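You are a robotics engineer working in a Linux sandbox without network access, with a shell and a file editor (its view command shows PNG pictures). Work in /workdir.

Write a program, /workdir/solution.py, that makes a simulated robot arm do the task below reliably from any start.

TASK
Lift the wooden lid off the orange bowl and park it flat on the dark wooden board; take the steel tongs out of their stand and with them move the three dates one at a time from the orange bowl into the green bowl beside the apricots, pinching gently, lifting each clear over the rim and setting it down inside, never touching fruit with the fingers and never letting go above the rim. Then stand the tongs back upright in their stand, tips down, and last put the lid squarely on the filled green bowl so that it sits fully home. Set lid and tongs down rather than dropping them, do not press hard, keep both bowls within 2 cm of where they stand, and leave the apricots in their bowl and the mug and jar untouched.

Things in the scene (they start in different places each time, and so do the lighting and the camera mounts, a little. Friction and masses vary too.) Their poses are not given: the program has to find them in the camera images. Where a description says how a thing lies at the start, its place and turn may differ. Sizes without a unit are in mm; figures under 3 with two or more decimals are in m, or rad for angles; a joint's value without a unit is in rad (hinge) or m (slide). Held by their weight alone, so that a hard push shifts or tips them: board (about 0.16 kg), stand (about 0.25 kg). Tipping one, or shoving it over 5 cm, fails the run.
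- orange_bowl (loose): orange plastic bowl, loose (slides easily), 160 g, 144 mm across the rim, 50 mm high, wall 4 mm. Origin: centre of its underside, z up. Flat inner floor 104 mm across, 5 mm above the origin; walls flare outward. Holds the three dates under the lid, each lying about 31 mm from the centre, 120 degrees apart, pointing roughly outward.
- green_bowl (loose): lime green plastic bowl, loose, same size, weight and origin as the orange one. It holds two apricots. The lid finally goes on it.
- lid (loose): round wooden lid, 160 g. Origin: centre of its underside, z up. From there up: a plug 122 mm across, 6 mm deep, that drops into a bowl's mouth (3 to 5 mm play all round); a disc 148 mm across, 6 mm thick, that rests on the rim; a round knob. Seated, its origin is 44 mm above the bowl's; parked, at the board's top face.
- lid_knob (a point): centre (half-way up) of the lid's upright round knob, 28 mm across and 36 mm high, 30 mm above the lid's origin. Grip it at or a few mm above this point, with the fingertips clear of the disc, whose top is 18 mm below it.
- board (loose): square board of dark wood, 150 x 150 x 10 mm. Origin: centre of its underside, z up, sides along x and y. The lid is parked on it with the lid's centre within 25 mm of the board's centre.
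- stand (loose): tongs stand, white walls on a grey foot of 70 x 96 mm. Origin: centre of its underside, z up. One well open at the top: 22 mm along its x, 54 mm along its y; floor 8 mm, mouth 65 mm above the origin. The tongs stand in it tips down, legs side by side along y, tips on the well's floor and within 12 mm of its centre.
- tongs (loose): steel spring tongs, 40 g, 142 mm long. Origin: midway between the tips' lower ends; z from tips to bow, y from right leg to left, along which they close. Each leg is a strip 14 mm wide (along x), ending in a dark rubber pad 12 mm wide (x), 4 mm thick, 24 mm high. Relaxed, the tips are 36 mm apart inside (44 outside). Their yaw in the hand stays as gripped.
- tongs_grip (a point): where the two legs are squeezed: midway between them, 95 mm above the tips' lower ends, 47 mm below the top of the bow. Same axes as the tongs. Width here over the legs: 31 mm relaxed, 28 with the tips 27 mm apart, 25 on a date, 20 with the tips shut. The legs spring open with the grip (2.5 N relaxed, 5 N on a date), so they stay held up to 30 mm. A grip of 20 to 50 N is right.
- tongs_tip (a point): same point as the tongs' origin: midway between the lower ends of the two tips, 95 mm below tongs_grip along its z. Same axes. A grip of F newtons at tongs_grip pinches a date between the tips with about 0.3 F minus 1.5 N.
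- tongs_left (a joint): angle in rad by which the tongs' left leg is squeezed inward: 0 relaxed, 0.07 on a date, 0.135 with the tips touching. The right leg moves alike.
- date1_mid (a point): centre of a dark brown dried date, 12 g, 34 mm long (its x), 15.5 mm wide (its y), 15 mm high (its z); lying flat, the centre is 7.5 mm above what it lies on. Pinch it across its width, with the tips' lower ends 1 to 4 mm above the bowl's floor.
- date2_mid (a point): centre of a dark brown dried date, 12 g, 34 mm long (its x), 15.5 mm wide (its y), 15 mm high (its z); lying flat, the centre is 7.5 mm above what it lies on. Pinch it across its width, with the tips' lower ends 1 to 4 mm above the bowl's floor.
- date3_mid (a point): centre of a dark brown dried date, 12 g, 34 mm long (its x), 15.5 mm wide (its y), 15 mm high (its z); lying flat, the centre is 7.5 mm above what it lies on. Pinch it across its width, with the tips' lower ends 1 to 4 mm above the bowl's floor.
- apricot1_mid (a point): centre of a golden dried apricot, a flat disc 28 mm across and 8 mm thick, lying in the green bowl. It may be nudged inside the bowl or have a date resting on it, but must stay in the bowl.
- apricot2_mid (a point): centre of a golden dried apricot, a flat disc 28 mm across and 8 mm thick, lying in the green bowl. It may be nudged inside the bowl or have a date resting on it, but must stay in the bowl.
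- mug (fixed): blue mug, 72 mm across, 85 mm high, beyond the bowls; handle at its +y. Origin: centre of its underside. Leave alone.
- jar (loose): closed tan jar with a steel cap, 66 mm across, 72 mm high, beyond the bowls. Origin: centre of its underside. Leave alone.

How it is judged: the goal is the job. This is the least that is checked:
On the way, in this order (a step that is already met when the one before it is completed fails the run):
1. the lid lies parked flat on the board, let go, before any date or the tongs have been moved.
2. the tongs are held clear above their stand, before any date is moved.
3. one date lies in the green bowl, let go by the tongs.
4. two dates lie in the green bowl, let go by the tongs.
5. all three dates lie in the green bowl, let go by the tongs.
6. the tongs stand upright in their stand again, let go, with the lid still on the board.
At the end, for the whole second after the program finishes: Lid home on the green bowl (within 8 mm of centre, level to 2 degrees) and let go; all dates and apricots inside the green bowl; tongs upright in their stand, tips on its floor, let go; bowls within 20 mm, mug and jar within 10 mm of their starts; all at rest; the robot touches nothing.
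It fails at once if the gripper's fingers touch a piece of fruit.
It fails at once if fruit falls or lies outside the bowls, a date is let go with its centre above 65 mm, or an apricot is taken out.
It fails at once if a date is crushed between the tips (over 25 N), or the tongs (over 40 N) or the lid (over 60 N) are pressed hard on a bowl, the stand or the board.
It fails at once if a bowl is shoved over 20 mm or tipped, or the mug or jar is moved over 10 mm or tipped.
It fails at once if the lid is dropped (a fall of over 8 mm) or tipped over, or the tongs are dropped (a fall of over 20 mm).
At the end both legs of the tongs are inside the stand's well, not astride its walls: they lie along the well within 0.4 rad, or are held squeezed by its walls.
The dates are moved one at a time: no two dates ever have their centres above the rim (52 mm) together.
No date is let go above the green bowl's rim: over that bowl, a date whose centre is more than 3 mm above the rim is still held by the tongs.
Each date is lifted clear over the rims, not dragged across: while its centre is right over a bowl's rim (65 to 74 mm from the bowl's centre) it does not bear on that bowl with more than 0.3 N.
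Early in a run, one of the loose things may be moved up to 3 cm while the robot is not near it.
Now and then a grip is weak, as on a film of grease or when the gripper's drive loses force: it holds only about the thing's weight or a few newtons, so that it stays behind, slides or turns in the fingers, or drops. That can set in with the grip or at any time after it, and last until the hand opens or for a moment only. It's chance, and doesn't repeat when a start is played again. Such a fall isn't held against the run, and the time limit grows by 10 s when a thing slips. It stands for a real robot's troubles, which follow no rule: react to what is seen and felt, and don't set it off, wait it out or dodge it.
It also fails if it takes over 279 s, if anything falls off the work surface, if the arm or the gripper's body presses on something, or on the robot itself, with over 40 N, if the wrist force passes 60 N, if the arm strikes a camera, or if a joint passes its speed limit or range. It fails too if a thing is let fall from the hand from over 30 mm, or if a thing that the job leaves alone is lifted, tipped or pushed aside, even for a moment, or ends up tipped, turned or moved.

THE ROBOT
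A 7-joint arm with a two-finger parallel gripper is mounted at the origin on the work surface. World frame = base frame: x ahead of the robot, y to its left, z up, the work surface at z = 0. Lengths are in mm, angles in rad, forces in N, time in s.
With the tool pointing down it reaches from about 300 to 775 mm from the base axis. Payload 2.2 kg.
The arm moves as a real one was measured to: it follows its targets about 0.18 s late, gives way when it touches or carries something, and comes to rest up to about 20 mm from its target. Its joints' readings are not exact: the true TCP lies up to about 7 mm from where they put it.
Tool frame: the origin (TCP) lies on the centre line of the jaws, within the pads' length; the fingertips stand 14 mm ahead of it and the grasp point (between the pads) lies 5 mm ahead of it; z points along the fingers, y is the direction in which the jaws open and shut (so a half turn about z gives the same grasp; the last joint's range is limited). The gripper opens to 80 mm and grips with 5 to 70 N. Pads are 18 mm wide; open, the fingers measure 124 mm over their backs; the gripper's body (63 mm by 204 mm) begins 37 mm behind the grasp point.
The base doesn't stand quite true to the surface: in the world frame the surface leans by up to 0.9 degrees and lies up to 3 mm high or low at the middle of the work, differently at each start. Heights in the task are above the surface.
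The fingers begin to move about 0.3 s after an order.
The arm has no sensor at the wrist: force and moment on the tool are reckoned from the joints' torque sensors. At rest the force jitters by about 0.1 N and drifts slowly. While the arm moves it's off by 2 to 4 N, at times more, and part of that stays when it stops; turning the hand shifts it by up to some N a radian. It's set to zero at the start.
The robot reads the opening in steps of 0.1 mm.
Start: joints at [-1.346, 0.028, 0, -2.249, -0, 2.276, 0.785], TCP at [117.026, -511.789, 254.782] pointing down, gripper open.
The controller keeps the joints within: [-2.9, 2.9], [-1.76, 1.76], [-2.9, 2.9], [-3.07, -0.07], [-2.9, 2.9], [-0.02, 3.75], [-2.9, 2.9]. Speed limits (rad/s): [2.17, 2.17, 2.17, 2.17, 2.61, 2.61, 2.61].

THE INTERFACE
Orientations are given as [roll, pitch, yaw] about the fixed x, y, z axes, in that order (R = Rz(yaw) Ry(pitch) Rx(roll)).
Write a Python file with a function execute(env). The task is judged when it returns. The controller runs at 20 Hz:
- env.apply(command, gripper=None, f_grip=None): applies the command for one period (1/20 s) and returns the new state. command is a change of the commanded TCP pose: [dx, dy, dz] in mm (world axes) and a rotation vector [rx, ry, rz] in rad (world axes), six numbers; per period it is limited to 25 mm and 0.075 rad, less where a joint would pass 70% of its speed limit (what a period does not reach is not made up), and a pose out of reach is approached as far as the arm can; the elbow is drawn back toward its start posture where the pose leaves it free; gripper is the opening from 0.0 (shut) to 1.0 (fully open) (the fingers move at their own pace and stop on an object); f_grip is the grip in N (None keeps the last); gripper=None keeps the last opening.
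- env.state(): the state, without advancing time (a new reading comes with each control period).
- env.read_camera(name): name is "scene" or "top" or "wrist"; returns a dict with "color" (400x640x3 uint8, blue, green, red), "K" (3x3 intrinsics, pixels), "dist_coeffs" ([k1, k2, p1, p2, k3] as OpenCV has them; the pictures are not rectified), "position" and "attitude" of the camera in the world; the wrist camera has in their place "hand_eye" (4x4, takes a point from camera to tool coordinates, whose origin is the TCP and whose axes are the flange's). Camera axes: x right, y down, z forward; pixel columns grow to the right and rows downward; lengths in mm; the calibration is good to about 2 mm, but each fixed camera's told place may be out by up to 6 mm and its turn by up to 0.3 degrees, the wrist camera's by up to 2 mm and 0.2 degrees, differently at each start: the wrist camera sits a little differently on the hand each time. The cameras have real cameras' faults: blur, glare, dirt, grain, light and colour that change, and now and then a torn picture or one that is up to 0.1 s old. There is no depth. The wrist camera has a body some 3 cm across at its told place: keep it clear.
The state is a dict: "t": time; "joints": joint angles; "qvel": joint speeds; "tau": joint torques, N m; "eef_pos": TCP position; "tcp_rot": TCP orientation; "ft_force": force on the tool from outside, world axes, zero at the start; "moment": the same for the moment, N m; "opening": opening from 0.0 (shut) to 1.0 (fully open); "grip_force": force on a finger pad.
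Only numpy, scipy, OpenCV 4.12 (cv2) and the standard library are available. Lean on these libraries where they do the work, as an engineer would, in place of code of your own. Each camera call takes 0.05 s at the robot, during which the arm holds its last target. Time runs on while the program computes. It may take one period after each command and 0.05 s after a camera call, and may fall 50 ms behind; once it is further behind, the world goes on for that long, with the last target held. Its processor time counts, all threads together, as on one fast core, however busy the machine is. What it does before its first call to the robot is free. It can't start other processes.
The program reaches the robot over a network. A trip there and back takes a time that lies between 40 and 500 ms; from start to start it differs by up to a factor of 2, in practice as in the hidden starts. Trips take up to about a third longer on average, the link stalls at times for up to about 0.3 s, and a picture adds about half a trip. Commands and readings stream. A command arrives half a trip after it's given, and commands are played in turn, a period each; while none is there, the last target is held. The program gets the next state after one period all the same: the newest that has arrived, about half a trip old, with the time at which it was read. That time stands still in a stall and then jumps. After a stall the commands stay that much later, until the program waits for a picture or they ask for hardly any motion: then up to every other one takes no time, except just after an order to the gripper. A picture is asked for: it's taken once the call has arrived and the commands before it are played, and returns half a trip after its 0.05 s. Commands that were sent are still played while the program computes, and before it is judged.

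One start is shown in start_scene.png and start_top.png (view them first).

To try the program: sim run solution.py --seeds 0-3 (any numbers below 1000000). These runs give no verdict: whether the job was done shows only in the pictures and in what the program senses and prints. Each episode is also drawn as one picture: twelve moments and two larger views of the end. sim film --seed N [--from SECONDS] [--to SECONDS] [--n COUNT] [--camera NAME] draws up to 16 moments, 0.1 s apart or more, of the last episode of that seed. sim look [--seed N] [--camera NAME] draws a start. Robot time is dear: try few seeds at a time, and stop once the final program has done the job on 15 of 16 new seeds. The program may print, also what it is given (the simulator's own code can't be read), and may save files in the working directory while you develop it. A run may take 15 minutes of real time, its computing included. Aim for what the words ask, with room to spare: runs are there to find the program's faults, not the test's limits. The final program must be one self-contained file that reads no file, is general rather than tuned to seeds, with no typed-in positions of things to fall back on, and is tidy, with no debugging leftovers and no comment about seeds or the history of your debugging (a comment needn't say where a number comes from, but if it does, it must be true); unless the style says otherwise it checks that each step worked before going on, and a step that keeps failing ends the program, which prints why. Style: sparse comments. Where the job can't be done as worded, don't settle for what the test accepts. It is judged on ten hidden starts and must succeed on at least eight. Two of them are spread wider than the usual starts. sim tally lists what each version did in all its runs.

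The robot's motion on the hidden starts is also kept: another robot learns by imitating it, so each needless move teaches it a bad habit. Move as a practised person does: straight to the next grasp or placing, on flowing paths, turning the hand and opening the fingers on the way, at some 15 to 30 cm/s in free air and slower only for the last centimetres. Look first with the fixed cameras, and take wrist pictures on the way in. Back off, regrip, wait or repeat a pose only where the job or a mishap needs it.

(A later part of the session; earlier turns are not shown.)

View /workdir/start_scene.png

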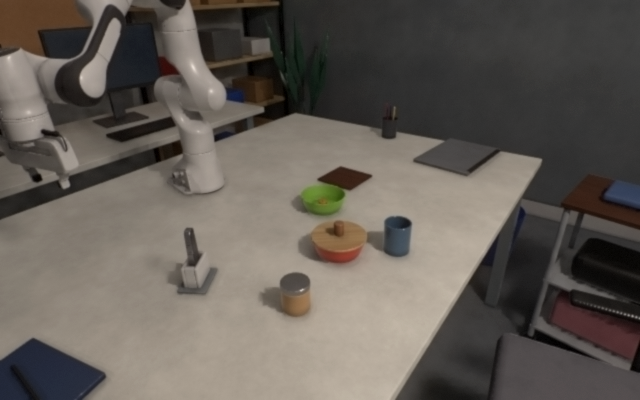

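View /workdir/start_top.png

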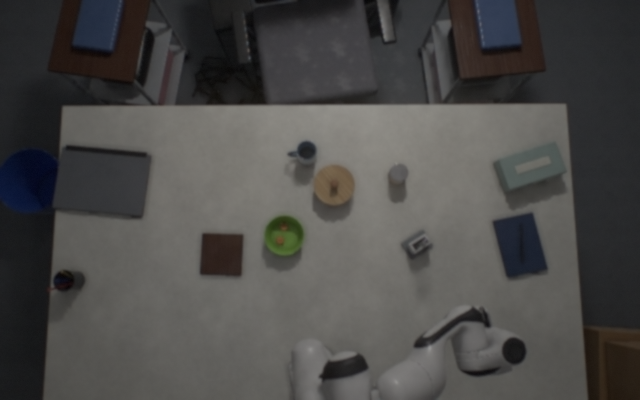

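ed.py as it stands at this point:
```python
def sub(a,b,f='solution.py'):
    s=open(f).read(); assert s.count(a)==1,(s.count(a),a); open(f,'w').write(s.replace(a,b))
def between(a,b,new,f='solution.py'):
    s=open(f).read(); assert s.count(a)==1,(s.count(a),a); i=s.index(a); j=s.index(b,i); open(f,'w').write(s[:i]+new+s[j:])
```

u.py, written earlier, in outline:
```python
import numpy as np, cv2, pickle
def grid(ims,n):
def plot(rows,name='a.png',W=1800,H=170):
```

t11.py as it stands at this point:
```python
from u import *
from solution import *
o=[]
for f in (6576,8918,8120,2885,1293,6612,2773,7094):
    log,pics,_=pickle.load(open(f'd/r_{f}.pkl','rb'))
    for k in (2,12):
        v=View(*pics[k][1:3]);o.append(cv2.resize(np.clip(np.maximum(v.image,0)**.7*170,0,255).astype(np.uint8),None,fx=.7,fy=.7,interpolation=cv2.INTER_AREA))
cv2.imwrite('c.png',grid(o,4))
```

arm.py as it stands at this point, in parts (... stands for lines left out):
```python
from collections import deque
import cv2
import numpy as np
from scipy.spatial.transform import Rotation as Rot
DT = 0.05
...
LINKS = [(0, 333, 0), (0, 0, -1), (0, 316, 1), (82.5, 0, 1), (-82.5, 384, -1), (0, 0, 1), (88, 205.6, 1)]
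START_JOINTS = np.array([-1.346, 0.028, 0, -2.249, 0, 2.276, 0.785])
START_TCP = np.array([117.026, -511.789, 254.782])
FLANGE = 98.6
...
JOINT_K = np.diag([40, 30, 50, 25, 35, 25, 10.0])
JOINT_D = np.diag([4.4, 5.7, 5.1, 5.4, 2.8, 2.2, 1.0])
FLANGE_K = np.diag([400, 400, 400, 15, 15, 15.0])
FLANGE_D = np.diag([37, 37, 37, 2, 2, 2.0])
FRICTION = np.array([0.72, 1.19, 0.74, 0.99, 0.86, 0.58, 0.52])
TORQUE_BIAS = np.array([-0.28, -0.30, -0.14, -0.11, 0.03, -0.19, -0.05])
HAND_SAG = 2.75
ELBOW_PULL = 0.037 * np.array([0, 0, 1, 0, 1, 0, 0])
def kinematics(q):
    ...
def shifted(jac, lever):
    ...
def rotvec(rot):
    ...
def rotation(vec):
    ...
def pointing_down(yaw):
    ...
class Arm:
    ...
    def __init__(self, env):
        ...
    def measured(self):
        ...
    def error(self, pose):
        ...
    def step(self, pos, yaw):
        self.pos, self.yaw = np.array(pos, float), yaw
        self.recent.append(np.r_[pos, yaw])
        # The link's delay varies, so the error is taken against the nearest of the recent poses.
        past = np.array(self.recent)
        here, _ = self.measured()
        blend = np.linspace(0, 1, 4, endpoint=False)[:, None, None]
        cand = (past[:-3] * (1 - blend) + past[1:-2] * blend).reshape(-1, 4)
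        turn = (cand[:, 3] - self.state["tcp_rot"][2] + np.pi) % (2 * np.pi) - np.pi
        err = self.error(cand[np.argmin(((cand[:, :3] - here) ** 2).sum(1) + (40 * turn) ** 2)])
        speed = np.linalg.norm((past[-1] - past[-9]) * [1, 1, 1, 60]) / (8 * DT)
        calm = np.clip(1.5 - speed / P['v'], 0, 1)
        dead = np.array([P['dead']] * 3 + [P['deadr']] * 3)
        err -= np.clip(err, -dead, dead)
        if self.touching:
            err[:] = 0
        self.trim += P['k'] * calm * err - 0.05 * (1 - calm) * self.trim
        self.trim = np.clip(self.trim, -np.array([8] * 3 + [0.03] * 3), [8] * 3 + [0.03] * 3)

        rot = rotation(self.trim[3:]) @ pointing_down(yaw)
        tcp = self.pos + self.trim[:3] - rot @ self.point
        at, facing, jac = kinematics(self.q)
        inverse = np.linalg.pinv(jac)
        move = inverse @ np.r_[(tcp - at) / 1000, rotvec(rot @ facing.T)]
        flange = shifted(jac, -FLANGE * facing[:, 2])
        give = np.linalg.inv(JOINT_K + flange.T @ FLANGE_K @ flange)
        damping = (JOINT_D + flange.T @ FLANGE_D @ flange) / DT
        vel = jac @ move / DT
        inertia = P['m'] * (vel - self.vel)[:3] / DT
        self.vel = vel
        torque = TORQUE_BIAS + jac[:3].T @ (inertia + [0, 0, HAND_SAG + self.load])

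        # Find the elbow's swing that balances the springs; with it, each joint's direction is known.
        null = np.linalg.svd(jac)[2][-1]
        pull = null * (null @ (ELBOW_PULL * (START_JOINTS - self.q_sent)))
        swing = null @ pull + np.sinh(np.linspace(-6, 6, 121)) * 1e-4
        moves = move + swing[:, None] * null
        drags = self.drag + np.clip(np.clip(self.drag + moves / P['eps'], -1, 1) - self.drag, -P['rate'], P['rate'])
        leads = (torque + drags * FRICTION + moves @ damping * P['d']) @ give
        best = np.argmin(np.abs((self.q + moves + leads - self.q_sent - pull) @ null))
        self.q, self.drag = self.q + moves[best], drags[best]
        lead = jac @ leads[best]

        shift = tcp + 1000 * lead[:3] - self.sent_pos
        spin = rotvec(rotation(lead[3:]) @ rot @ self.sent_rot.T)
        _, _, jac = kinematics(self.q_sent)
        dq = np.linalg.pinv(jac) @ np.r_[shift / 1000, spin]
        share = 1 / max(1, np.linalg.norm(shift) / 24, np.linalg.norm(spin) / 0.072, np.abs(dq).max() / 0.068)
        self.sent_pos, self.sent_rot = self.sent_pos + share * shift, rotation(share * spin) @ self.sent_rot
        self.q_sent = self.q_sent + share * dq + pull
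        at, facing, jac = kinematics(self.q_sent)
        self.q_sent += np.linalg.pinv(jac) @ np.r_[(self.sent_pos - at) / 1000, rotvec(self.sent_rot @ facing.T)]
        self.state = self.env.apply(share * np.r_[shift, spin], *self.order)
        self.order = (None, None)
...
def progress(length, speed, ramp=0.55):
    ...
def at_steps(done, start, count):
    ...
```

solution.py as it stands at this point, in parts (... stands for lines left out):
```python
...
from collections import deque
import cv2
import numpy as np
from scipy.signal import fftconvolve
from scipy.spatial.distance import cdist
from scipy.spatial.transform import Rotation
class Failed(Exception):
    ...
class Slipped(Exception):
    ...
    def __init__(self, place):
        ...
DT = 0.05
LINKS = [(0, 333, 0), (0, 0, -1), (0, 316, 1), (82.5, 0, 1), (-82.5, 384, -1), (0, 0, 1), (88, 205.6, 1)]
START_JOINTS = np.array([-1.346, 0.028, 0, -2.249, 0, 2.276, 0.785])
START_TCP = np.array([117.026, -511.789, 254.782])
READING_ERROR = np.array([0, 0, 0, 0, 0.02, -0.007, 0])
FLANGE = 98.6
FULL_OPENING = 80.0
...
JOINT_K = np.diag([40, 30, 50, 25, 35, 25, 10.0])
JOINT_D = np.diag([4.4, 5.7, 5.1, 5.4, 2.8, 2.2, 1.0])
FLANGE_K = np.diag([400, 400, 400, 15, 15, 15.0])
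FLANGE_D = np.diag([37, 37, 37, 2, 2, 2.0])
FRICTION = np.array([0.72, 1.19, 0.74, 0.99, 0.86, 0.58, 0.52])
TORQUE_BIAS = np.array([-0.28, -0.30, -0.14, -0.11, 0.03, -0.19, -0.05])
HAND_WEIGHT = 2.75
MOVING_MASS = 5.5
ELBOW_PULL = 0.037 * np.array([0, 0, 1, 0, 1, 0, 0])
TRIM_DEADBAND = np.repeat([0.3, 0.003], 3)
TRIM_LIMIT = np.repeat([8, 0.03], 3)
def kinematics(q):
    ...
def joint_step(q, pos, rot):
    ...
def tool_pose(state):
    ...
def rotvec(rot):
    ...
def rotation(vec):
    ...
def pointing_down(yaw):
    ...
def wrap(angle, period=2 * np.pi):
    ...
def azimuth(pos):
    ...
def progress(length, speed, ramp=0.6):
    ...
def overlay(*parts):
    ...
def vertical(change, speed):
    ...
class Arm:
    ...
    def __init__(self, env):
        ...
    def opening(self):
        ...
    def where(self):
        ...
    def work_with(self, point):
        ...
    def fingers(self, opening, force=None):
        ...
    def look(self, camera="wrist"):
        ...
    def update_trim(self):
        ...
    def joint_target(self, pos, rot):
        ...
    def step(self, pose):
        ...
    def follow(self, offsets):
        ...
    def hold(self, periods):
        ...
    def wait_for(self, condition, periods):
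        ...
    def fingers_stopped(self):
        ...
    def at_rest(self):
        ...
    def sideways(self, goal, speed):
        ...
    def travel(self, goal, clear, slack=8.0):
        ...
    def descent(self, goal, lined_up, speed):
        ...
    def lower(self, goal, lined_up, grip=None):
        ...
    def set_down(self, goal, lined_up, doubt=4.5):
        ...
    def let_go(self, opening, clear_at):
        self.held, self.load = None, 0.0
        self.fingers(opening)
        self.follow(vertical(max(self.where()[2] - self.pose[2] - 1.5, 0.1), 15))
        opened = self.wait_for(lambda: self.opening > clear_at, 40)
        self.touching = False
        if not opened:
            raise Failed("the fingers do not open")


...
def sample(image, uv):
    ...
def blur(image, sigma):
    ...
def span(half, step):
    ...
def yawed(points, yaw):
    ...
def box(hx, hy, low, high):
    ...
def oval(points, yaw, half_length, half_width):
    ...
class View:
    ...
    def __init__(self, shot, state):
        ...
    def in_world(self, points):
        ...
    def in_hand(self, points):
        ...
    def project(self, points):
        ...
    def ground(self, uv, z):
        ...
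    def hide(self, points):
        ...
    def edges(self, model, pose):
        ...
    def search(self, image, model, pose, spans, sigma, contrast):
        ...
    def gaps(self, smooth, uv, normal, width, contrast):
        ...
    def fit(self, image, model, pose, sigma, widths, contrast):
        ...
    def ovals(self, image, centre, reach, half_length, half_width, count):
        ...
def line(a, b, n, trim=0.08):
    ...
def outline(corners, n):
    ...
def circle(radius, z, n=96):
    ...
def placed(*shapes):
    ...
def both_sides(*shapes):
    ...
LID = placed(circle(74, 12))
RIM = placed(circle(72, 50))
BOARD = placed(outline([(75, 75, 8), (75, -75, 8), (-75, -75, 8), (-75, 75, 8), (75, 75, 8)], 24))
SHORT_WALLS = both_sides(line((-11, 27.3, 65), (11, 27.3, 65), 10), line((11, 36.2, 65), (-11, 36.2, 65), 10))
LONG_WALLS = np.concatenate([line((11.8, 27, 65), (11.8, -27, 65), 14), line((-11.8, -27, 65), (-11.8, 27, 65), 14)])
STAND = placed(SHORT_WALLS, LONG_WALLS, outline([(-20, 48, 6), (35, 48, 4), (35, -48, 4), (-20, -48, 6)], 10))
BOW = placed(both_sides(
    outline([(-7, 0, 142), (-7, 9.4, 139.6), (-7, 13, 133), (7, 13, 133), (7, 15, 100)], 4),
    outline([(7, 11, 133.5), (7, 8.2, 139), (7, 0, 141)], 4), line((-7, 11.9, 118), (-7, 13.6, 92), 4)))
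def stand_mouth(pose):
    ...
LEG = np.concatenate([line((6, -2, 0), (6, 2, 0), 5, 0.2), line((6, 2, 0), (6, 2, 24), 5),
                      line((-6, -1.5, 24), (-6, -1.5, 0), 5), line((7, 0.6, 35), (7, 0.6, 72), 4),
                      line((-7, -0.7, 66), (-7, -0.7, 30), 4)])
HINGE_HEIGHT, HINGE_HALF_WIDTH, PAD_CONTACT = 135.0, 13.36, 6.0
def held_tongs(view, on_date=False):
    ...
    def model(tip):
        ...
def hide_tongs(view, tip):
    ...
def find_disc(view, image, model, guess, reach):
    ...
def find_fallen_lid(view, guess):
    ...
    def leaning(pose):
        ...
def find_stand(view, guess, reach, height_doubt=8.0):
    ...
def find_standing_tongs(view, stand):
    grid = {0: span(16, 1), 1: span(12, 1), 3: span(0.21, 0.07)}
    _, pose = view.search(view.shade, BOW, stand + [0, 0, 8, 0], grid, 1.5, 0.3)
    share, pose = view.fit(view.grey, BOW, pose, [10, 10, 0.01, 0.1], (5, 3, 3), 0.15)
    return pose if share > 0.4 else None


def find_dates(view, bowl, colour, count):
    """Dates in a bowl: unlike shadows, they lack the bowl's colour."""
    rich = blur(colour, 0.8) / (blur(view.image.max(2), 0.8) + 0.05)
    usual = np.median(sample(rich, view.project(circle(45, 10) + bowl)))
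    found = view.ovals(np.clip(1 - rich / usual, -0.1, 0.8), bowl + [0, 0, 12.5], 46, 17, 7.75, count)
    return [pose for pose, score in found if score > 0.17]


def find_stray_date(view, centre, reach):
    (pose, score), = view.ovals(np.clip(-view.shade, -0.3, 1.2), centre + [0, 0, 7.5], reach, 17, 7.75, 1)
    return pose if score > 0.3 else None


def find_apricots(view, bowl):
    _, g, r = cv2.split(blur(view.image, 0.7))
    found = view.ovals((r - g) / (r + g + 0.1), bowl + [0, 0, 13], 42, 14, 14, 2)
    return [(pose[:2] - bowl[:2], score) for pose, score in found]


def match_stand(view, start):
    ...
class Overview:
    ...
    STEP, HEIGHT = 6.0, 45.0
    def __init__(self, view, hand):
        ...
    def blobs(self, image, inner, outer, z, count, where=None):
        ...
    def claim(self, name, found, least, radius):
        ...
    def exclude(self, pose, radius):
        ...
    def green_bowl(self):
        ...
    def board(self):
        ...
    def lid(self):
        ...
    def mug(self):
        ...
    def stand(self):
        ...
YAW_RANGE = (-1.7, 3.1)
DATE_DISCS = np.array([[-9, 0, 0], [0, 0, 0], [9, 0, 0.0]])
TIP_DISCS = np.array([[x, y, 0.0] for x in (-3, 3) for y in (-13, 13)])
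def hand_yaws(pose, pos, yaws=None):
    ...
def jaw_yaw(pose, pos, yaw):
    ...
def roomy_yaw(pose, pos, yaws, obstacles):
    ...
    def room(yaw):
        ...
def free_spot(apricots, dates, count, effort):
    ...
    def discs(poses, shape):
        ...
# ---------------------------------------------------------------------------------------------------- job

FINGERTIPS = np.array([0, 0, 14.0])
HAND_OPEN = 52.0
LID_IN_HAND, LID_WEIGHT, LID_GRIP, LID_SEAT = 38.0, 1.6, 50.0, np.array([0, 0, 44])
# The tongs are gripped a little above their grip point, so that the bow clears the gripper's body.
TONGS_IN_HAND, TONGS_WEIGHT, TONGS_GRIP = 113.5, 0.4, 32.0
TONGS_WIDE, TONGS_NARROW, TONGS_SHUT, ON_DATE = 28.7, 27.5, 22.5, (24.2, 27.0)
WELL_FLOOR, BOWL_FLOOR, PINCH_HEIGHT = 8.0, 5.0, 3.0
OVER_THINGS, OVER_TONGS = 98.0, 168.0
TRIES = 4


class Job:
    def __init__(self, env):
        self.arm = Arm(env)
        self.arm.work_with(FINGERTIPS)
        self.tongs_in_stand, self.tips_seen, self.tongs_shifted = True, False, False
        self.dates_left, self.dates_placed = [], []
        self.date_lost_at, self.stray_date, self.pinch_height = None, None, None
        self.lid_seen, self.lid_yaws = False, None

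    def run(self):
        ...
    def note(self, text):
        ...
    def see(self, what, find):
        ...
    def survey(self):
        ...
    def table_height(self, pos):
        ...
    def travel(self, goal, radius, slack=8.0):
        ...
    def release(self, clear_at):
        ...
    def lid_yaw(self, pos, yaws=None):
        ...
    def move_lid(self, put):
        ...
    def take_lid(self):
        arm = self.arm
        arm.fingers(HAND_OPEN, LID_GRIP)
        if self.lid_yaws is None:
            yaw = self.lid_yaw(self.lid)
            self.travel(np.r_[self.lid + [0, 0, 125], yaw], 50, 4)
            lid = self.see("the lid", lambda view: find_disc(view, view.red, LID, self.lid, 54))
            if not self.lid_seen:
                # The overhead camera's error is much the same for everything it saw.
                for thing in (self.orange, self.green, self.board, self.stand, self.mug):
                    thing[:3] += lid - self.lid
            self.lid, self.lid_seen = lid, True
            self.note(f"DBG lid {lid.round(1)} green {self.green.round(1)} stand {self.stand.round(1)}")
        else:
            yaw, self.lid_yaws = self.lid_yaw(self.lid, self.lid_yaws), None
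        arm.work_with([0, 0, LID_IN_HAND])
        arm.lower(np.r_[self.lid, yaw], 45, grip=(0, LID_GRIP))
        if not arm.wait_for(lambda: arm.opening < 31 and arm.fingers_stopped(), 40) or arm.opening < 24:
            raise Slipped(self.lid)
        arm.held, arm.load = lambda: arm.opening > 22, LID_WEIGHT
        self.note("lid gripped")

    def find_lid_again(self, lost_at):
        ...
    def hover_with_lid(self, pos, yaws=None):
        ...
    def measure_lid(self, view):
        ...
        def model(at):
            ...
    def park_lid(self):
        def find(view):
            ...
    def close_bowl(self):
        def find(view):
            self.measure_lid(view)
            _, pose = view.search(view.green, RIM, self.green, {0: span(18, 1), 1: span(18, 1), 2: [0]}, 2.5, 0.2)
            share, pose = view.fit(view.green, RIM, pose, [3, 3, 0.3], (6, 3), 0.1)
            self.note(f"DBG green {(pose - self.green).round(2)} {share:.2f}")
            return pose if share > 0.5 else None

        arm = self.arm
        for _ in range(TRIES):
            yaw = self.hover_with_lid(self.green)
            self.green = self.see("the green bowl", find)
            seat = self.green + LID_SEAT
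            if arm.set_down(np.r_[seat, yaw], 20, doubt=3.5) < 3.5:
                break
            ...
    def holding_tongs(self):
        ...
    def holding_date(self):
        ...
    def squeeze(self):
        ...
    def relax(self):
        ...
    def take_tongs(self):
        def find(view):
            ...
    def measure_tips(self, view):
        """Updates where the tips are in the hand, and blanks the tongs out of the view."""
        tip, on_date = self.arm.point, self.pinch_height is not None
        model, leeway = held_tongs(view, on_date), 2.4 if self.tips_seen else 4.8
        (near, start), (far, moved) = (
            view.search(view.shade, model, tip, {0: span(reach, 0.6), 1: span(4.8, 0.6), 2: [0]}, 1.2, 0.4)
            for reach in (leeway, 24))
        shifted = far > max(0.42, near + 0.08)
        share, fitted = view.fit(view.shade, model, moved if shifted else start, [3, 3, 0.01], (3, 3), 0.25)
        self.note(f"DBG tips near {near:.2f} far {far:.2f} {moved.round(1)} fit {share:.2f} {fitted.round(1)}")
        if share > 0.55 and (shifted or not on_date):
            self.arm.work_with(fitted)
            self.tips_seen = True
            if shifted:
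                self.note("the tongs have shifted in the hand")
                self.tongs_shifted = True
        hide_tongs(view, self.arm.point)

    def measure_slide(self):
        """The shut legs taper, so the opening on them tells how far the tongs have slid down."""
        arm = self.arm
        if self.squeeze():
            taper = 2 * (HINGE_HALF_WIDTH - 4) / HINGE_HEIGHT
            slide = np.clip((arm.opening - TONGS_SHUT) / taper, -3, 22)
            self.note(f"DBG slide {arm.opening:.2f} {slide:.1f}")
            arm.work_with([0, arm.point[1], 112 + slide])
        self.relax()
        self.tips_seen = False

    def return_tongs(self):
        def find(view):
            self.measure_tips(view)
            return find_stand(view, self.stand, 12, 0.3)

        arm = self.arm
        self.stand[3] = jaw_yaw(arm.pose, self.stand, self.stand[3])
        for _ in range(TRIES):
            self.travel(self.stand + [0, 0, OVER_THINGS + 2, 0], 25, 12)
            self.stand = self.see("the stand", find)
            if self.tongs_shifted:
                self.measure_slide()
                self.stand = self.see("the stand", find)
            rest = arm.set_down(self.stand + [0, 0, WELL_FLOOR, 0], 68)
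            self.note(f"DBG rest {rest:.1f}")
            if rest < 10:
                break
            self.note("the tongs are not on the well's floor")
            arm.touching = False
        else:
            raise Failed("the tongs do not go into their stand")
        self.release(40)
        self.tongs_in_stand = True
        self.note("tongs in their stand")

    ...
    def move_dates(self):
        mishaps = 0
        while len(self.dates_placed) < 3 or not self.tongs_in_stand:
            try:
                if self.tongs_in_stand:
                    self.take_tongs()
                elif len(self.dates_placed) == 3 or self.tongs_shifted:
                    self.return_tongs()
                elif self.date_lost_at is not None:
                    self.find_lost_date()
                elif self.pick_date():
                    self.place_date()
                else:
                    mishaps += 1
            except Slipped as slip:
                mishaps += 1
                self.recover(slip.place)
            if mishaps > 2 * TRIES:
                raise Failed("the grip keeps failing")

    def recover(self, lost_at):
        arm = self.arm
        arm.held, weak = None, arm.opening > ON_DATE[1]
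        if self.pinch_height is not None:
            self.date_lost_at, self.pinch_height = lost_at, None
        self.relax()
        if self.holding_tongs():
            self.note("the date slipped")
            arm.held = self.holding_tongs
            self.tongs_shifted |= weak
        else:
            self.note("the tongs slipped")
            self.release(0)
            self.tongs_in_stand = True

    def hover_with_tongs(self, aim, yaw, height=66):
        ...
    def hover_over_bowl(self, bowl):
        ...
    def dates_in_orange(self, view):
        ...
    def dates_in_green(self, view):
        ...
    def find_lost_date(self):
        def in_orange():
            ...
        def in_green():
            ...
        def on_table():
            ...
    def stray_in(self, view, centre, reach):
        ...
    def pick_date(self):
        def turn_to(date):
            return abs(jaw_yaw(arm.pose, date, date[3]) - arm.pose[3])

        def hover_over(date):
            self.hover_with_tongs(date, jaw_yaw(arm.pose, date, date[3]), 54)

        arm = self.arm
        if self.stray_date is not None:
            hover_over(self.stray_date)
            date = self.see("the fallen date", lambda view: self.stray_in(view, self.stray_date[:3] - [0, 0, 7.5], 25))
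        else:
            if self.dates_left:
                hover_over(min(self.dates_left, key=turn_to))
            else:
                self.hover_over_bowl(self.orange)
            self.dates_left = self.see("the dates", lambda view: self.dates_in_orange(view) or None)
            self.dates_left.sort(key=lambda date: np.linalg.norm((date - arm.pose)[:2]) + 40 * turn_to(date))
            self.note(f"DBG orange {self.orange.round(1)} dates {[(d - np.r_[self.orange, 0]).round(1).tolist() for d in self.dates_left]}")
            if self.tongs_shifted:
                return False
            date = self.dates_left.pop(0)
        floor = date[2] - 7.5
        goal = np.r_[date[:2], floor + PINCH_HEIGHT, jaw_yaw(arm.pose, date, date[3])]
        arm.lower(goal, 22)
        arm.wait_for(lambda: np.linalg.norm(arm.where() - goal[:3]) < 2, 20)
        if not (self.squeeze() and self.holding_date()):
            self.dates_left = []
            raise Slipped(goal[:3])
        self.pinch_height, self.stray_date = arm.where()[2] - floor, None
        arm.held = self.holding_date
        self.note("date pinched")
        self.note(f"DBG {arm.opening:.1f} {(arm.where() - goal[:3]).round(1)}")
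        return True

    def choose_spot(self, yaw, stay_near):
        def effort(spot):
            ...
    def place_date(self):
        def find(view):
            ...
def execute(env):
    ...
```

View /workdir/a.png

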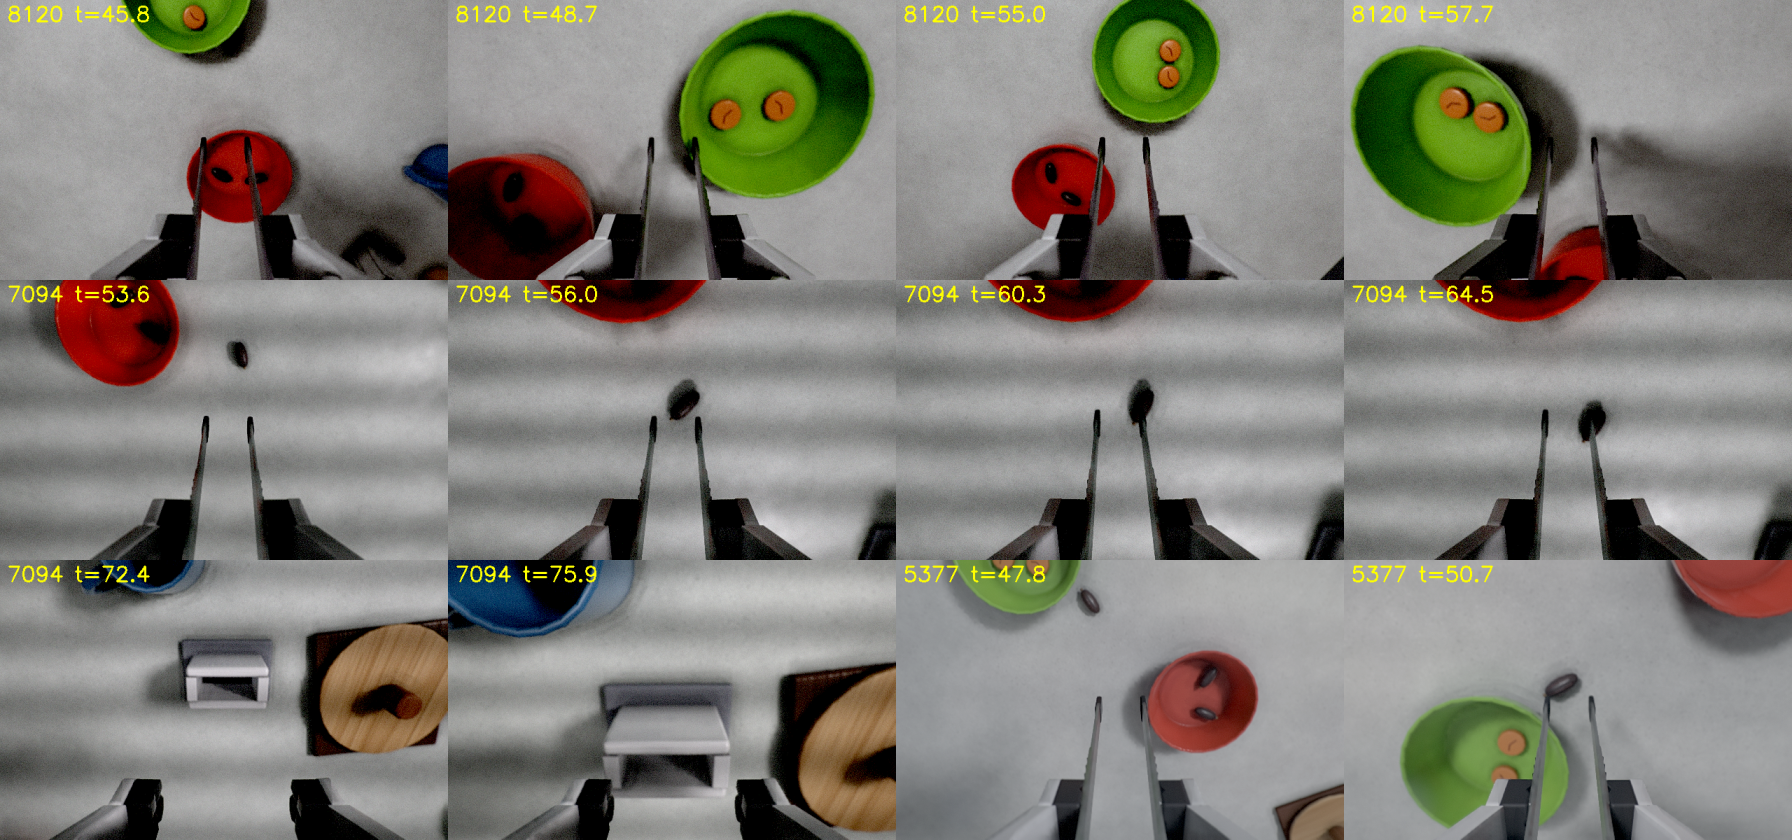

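```bash
cd /workdir; python3 - <<'E'
from ed import *
between("def find_stray_date","def find_apricots",'''def find_stray_date(view, centre, reach):
    """A date on the table: it is darker than any shadow."""
    (pose, score), = view.ovals(np.clip(-view.shade - 0.4, 0, 2), centre + [0, 0, 7.5], reach, 17, 7.75, 1)
    return pose if score > 0.22 else None


''')
sub("    return pose if share > 0.4 else None\n\n\ndef find_dates","    x, y, _ = yawed((pose - stand)[:3], -stand[3])\n    return pose if share > 0.4 and abs(x) < 15 and abs(y) < 9 else None\n\n\ndef find_dates")
between("        (near, start), (far, moved) = (","        shifted = far",'''        near, start = view.search(view.shade, model, tip, {0: span(leeway, 0.6), 1: span(4.8, 0.6), 2: [0]}, 1.2, 0.4)
        far, moved = view.search(view.shade, model, tip, {0: span(24, 0.6), 1: span(18, 0.6), 2: [0]}, 1.2, 0.4)
''')
sub('''        arm.wait_for(lambda: np.linalg.norm(arm.where() - goal[:3]) < 2, 20)
        if not (self.squeeze() and self.holding_date()):
            self.dates_left = []
''','''        arrived = arm.wait_for(lambda: np.linalg.norm(arm.where() - goal[:3]) < 2, 30)
        if not (arrived and self.squeeze() and self.holding_date()):
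            self.dates_left = []
''')
between("            date = self.see(\"the fallen date\"","        else:\n            if self.dates_left",'''            date = self.see("the fallen date", find_stray)
            tips = yawed(np.array([[0, -20, 0], [0, 20, 0]]), date[3]) + date[:3]
            if cdist(tips[:, :2], [self.orange[:2], self.green[:2]]).min() < 78:
                raise Failed("the fallen date lies too close to a bowl for the tongs")
''')
sub('''        arm = self.arm
        if self.stray_date is not None:''','''        def find_stray(view):
            self.measure_tips(view)
            return self.stray_in(view, self.stray_date[:3] - [0, 0, 7.5], 25)

        arm = self.arm
        if self.stray_date is not None:''')
sub('''            if self.tongs_shifted:
                return False
            date = self.dates_left.pop(0)
''','''            date = self.dates_left.pop(0)
        if self.tongs_shifted:
            return False
''')
sub('self.note("the date slipped")','self.note("the date is not in the tongs")')
sub("arm.work_with([0, arm.point[1], 112 + slide])","arm.work_with([0, arm.point[1], TONGS_IN_HAND - 1 + slide])")
E
cat > t15.py <<'E'
from u import *
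from solution import *
for f,ts,c in ((8120,(45,54),(480,250,0)),(7094,(53,56),(415,270,-1)),(5377,(47,51),(410,280,2)),(6576,(44,45),(550,-170,-1))):
    log,pics,_=pickle.load(open(f'd/r_{f}.pkl','rb'))
    for t in ts:
        p=min(pics,key=lambda p:abs(p[2]['t']-t-.5));v=View(*p[1:3]);hide_tongs(v,log[p[3]-1][3][1])
        print(f,t,v.ovals(np.clip(-v.shade-.4,0,2),np.array(c)+[0,0,7.5],70,17,7.75,2))
E
python3 t15.py
cat > cal.py <<'E'
import sys; sys.path.insert(0,'/workdir')
import solution as S, numpy as np
def execute(env):
    j=S.Job(env); a=j.arm; j.survey(); j.move_lid(j.park_lid)
    for h in (113.5,121):
        S.TONGS_IN_HAND=h; j.take_tongs(); j.hover_over_bowl(j.orange); j.see('d',j.dates_in_orange); j.squeeze(); print('CAL point',a.point,'shut',a.opening)
        print('CAL floor',a.set_down(np.r_[j.orange+[0,0,5],a.pose[3]],25)); a.touching=False; a.fingers(S.TONGS_WIDE); j.return_tongs()
E
sim run cal.py --seeds 20-21 | grep -E "seed|CAL|Err|shifted|Trace"
```

```text
8120 45 [(array([513.75      , 311.25      ,   7.5       ,   2.35619449]), np.float32(0.5955471)), (array([481.25      , 318.75      ,   7.5       ,   2.61799388]), np.float32(0.5707417))]
8120 54 [(array([481.25      , 276.25      ,   7.5       ,   3.01069296]), np.float32(0.5729571)), (array([5.18750000e+02, 2.75000000e+02, 7.50000000e+00, 3.92699082e-01]), np.float32(0.49362063))]
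7094 53 [(array([4.25000000e+02, 2.67500000e+02, 6.50000000e+00, 2.61799388e-01]), np.float32(0.87926406)), (array([416.25      , 252.5       ,   6.5       ,   1.70169602]), np.float32(0.31748343))]
7094 56 [(array([4.25000000e+02, 2.66250000e+02, 6.50000000e+00, 2.61799388e-01]), np.float32(0.8884688)), (array([416.25      , 251.25      ,   6.5       ,   1.70169602]), np.float32(0.37965828))]
5377 47 [(array([400.        , 322.5       ,   9.5       ,   1.30899694]), np.float32(0.3930175)), (array([408.75      , 307.5       ,   9.5       ,   2.87979327]), np.float32(0.19693932))]
5377 51 [(array([400.        , 323.75      ,   9.5       ,   1.30899694]), np.float32(0.40280685)), (array([407.5       , 306.25      ,   9.5       ,   2.61799388]), np.float32(0.21026592))]
6576 44 [(array([ 5.46250000e+02, -1.81250000e+02,  6.50000000e+00,  2.61799388e-01]), np.float32(0.56168824)), (array([ 557.5       , -102.5       ,    6.5       ,    2.87979327]), np.float32(0.14573358))]
6576 45 [(array([ 5.46250000e+02, -1.80000000e+02,  6.50000000e+00,  2.61799388e-01]), np.float32(0.50843537)), (array([ 562.5       , -101.25      ,    6.5       ,    3.01069296]), np.float32(0.19474563))]
seed 20: ran (48.3 s, 0.26 s of it while the program computed)
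    CAL point [  0.97832938   2.27454912 111.91399412] shut 22.50931677018633
    CAL floor 0.5106353444729486
    CAL point [ 2.74192923e-01 -1.09050722e-01  1.19218380e+02] shut 22.807453416149066
    CAL floor 0.9065112952126277
seed 21: ran (48.13 s, 0.53 s of it while the program computed)
    CAL point [ -2.14807961   0.82321117 113.79754514] shut 22.50931677018633
    CAL floor -0.912542609884289
    CAL point [ -2.25649427  -1.53602656 121.41524595] shut 22.807453416149066
    CAL floor -0.8503553451367125
seed 20 drawn, picture: /workdir/pics/film_41_20.png
seed 21 drawn, picture: /workdir/pics/film_41_21.png
```

```bash
cd /workdir; python3 - <<'E'
from ed import *
between("    def measure_slide","    def return_tongs","")
sub('''            if self.tongs_shifted:
                self.measure_slide()
                self.stand = self.see("the stand", find)
''','')
sub("            if rest < 10:\n","            if rest < (22 if self.tongs_shifted else 8):\n")
sub("TONGS_WIDE, TONGS_NARROW, TONGS_SHUT, ON_DATE = 28.7, 27.5, 22.5, (24.2, 27.0)","TONGS_WIDE, TONGS_NARROW, ON_DATE = 28.7, 27.5, (24.2, 27.0)")
sub("        self.follow(vertical(max(self.where()[2] - self.pose[2] - 1.5, 0.1), 15))\n","        if self.touching:\n            self.follow(vertical(max(self.where()[2] - self.pose[2] - 1.5, 0.1), 15))\n")
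between("        while len(self.dates_placed) < 3 or","                elif self.date_lost_at",'''        while mishaps <= 2 * TRIES:
            try:
                if self.tongs_in_stand:
                    self.take_tongs()
                elif len(self.dates_placed) == 3:
                    return self.return_tongs()
                elif self.tongs_shifted:
                    self.return_tongs()
''')
sub('''            if mishaps > 2 * TRIES:
                raise Failed("the grip keeps failing")
''','''        raise Failed("the grip keeps failing")
''')
s=open('solution.py').read().replace("self.lid_yaws","self.regrip_yaws");open('solution.py','w').write(s)
E
cat > p4.py <<'E'
import pickle
def execute(env):
    c=env.read_camera('top'); n=abs(int(c['position'][0]*100))%10000
    pickle.dump(c,open(f'd/top_{n}.pkl','wb')); print(n)
E
sim run p4.py --seeds 100-139 > o4.txt
cat > t16.py <<'E'
from u import *
from solution import *
import glob,re,solution
np.set_printoptions(precision=1,suppress=True,linewidth=170)
ids=re.findall(r'seed (\d+): ran.*?printed:\s+(\d+)',open('o4.txt').read(),re.S);o=[]
cl=Overview.claim
def c2(s,name,found,least,r):
    found=list(found);sc.append(name[0]+':'+'/'.join(f'{x:.2f}' for x in sorted([f[0] for f in found])[::-1][:2]));return cl(s,name,found,least,r)
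Overview.claim=c2
for seed,n in ids:
    v=View(pickle.load(open(f'd/top_{n}.pkl','rb')),None);w=Overview(v,START_TCP);sc=[]
    try:
        g,b,l,m,s=w.green_bowl(),w.board(),w.lid(),w.mug(),w.stand()
        print(seed,*sc,[(round(np.hypot(*p[:2])),round(azimuth(p),1)) for p in (g,b,l,s)]and' '.join(f'{np.hypot(*p[:2]):.0f}@{azimuth(p):.2f}' for p in (g,b,l,s)))
        im=draw(v,[(RIM,g),(BOARD,b),(LID,l+[0,0,44]),(STAND,s),(placed(circle(36,85,20)),m)]+[],(110,300,160,480))
    except Failed as e: print(seed,sc,e);im=draw(v,[],(110,300,160,480))
    cv2.putText(im,seed,(5,30),0,1,(0,0,255),2);o.append(cv2.resize(im,None,fx=.6,fy=.6,interpolation=cv2.INTER_AREA))
cv2.imwrite('a.png',grid(o,5))
for f in sorted(glob.glob('d/r_*.pkl')):
    log,pics,_=pickle.load(open(f,'rb'));v=View(*pics[1][1:3]);a=find_disc(v,v.red,LID,np.r_[v.tcp[:2],44],54)
    r=find_fallen_lid(v,np.r_[a[:2]+30,0]);print(f,None if r is None else (r[0]-a,r[1]*100))
E
OMP_NUM_THREADS=1 OPENBLAS_NUM_THREADS=1 python3 t16.py
```

View /workdir/a.png

```text
100 g:0.17 b:0.97/0.36 l:0.23 m:0.18 s:0.81/0.44 605@0.53 590@-0.76 479@0.23 533@-0.32
101 g:0.17 b:0.97/0.38 l:0.24 m:0.17 s:0.80/0.46 551@0.27 666@-0.60 646@-0.14 536@0.69
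102 g:0.15 b:0.96/0.43 l:0.22 m:0.14 s:0.77/0.43 660@0.65 469@0.04 536@-0.32 556@-0.74
103 g:0.16 b:0.97/0.68 l:0.27 m:0.11 s:0.87/0.44 482@-0.08 543@0.61 652@0.34 540@-0.48
104 g:0.17 b:0.99/0.40 l:0.25 m:0.16 s:0.83/0.66 661@-0.04 488@0.18 552@-0.42 600@0.79
105 g:0.14 b:0.99/0.44 l:0.25 m:0.09 s:0.79/0.39 510@-0.06 626@-0.53 578@0.47 653@0.21
106 g:0.20 b:0.99/0.33 l:0.34 m:0.30 s:0.84/0.40 473@-0.31 678@0.34 560@-0.69 580@0.57
107 g:0.13 b:0.99/0.42 l:0.26 m:0.19 s:0.78/0.37 477@-0.04 595@-0.50 504@0.52 638@-0.09
108 g:0.12 b:0.98/0.40 l:0.22 m:0.06 s:0.79/0.53 649@-0.12 551@0.62 489@0.13 512@-0.86
109 g:0.14 b:0.98/0.36 l:0.27 m:0.15 s:0.81/0.52 712@-0.68 487@0.39 644@0.71 485@-0.06
110 g:0.10 b:0.96/0.40 l:0.23 m:0.05 s:0.88/0.53 571@-0.86 548@-0.28 643@0.22 595@0.62
111 g:0.19 b:0.99/0.41 l:0.30 m:0.17 s:0.81/0.41 574@0.00 519@-0.41 634@-0.76 585@0.73
112 g:0.17 b:0.98/0.45 l:0.26 m:0.06 s:0.82/0.42 519@0.83 502@0.41 603@-0.13 710@-0.65
113 g:0.15 b:0.97/0.40 l:0.24 m:0.19 s:0.78/0.38 597@-0.31 456@0.48 572@-0.72 612@0.21
114 g:0.19 b:1.00/0.41 l:0.31 m:0.15 s:0.72/0.34 538@-0.36 540@0.07 514@0.46 486@-0.80
115 g:0.12 b:0.93/0.40 l:0.17 m:0.05 s:0.81/0.40 636@-0.76 606@0.37 488@-0.30 480@0.68
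116 g:0.10 b:0.90/0.30 l:0.15 m:0.13 s:0.81/0.47 667@0.67 648@-0.34 503@0.02 428@-0.56
117 g:0.18 b:1.00/0.69 l:0.26 m:0.24 s:0.67/0.38 560@0.87 437@-0.77 472@0.15 665@-0.29
118 g:0.16 b:0.89/0.31 l:0.23 m:0.11 s:0.78/0.41 612@-0.26 690@0.63 482@-0.75 560@0.36
119 g:0.16 b:0.99/0.44 l:0.21 m:0.20 s:0.85/0.48 625@0.72 506@0.39 585@-0.71 670@-0.18
120 g:0.12 b:0.99/0.35 l:0.27 m:0.22 s:0.82/0.51 504@-0.25 635@0.16 656@-0.74 586@0.47
121 g:0.16 b:0.99/0.49 l:0.30 m:0.19 s:0.83/0.38 463@0.15 569@-0.18 534@-0.59 561@0.77
122 g:0.11 b:0.91/0.40 l:0.20 m:0.12 s:0.80/0.28 650@0.71 563@0.01 630@0.29 597@-0.78
123 g:0.16 b:0.99/0.40 l:0.15 m:0.08 s:0.74/0.44 553@0.23 642@0.51 595@-0.17 501@-0.80
124 g:0.16 b:0.98/0.39 l:0.24 m:0.14 s:0.85/0.49 684@0.74 551@-0.08 521@-0.76 648@0.22
125 g:0.15 b:0.95/0.39 l:0.22 m:0.05 s:0.78/0.47 519@-0.07 570@0.36 528@-0.57 439@0.57
126 g:0.15 b:0.91/0.44 l:0.22 m:0.11 s:0.84/0.47 587@-0.73 579@0.06 540@0.68 556@-0.37
127 g:0.13 b:0.99/0.40 l:0.23 m:0.07 s:0.78/0.41 673@-0.30 522@-0.62 622@0.02 528@0.52
128 g:0.16 b:0.98/0.33 l:0.27 m:0.20 s:0.78/0.38 665@-0.62 693@-0.32 685@0.62 462@0.08
129 g:0.21 b:0.99/0.44 l:0.15 m:0.21 s:0.86/0.36 626@0.69 660@-0.33 484@-0.70 474@0.32
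130 g:0.17 b:0.82/0.53 l:0.20 m:0.23 s:0.80/0.39 449@-0.71 498@0.24 596@0.55 695@-0.37
131 g:0.16 b:0.99/0.45 l:0.23 m:0.24 s:0.79/0.40 589@0.16 652@-0.65 574@0.58 661@-0.08
132 g:0.12 b:0.98/0.44 l:0.21 m:0.15 s:0.82/0.37 621@0.64 533@0.34 581@-0.36 601@-0.75
133 g:0.18 b:1.00/0.47 l:0.27 m:0.26 s:0.73/0.41 605@-0.25 565@0.09 676@0.59 601@-0.49
134 g:0.12 b:0.97/0.33 l:0.23 m:0.16 s:0.78/0.59 475@-0.54 499@-0.12 606@0.40 639@0.13
135 g:0.15 b:0.98/0.38 l:0.27 m:0.16 s:0.84/0.58 659@-0.14 655@0.65 532@-0.66 422@-0.03
136 g:0.19 b:0.97/0.38 l:0.24 m:0.20 s:0.76/0.39 674@-0.30 488@0.08 630@0.62 617@-0.48
137 g:0.17 b:0.98/0.42 l:0.21 m:0.11 s:0.84/0.39 541@-0.77 419@-0.27 616@0.04 515@0.48
138 g:0.14 b:0.98/0.44 l:0.22 m:0.20 s:0.75/0.41 651@0.72 620@-0.87 606@0.07 584@-0.19
139 g:0.13 b:0.97/0.38 l:0.22 m:0.10 s:0.73/0.39 559@0.11 496@-0.26 679@0.64 478@-0.64
d/r_101.pkl (array([-0.1, -0.1, -0.6]), array([-0.8, -0.3]))
d/r_1293.pkl (array([-0. ,  0.1, -0.5]), array([-0.8, -1. ]))
d/r_2773.pkl (array([ 0.1, -0.1, -0.2]), array([-1.4,  0.9]))
d/r_2885.pkl (array([ 0.1, -0. , -0.7]), array([-2.1,  0.1]))
d/r_5377.pkl (array([ 0. , -0.1, -0.3]), array([-1. ,  0.9]))
d/r_6576.pkl (array([-0.1,  0.2,  0.3]), array([ 1.3, -1.1]))
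d/r_6612.pkl (array([-0.1,  0.2, -0.2]), array([ 0.5, -1.6]))
d/r_7094.pkl (array([-0.2,  0.2, -0. ]), array([ 1.3, -1. ]))
d/r_7692.pkl (array([ 0. , -0.1, -0. ]), array([0. , 1.1]))
d/r_8120.pkl (array([ 0.1, -0.2,  0.3]), array([-0. ,  1.7]))
d/r_8872.pkl (array([ 0.2, -0.2, -0. ]), array([-0.5,  1.5]))
d/r_8918.pkl (array([ 0.1,  0. , -0.4]), array([-1.2, -0.6]))
d/r_9522.pkl (array([ 0.1, -0.1, -0.6]), array([-2. ,  0.4]))
```

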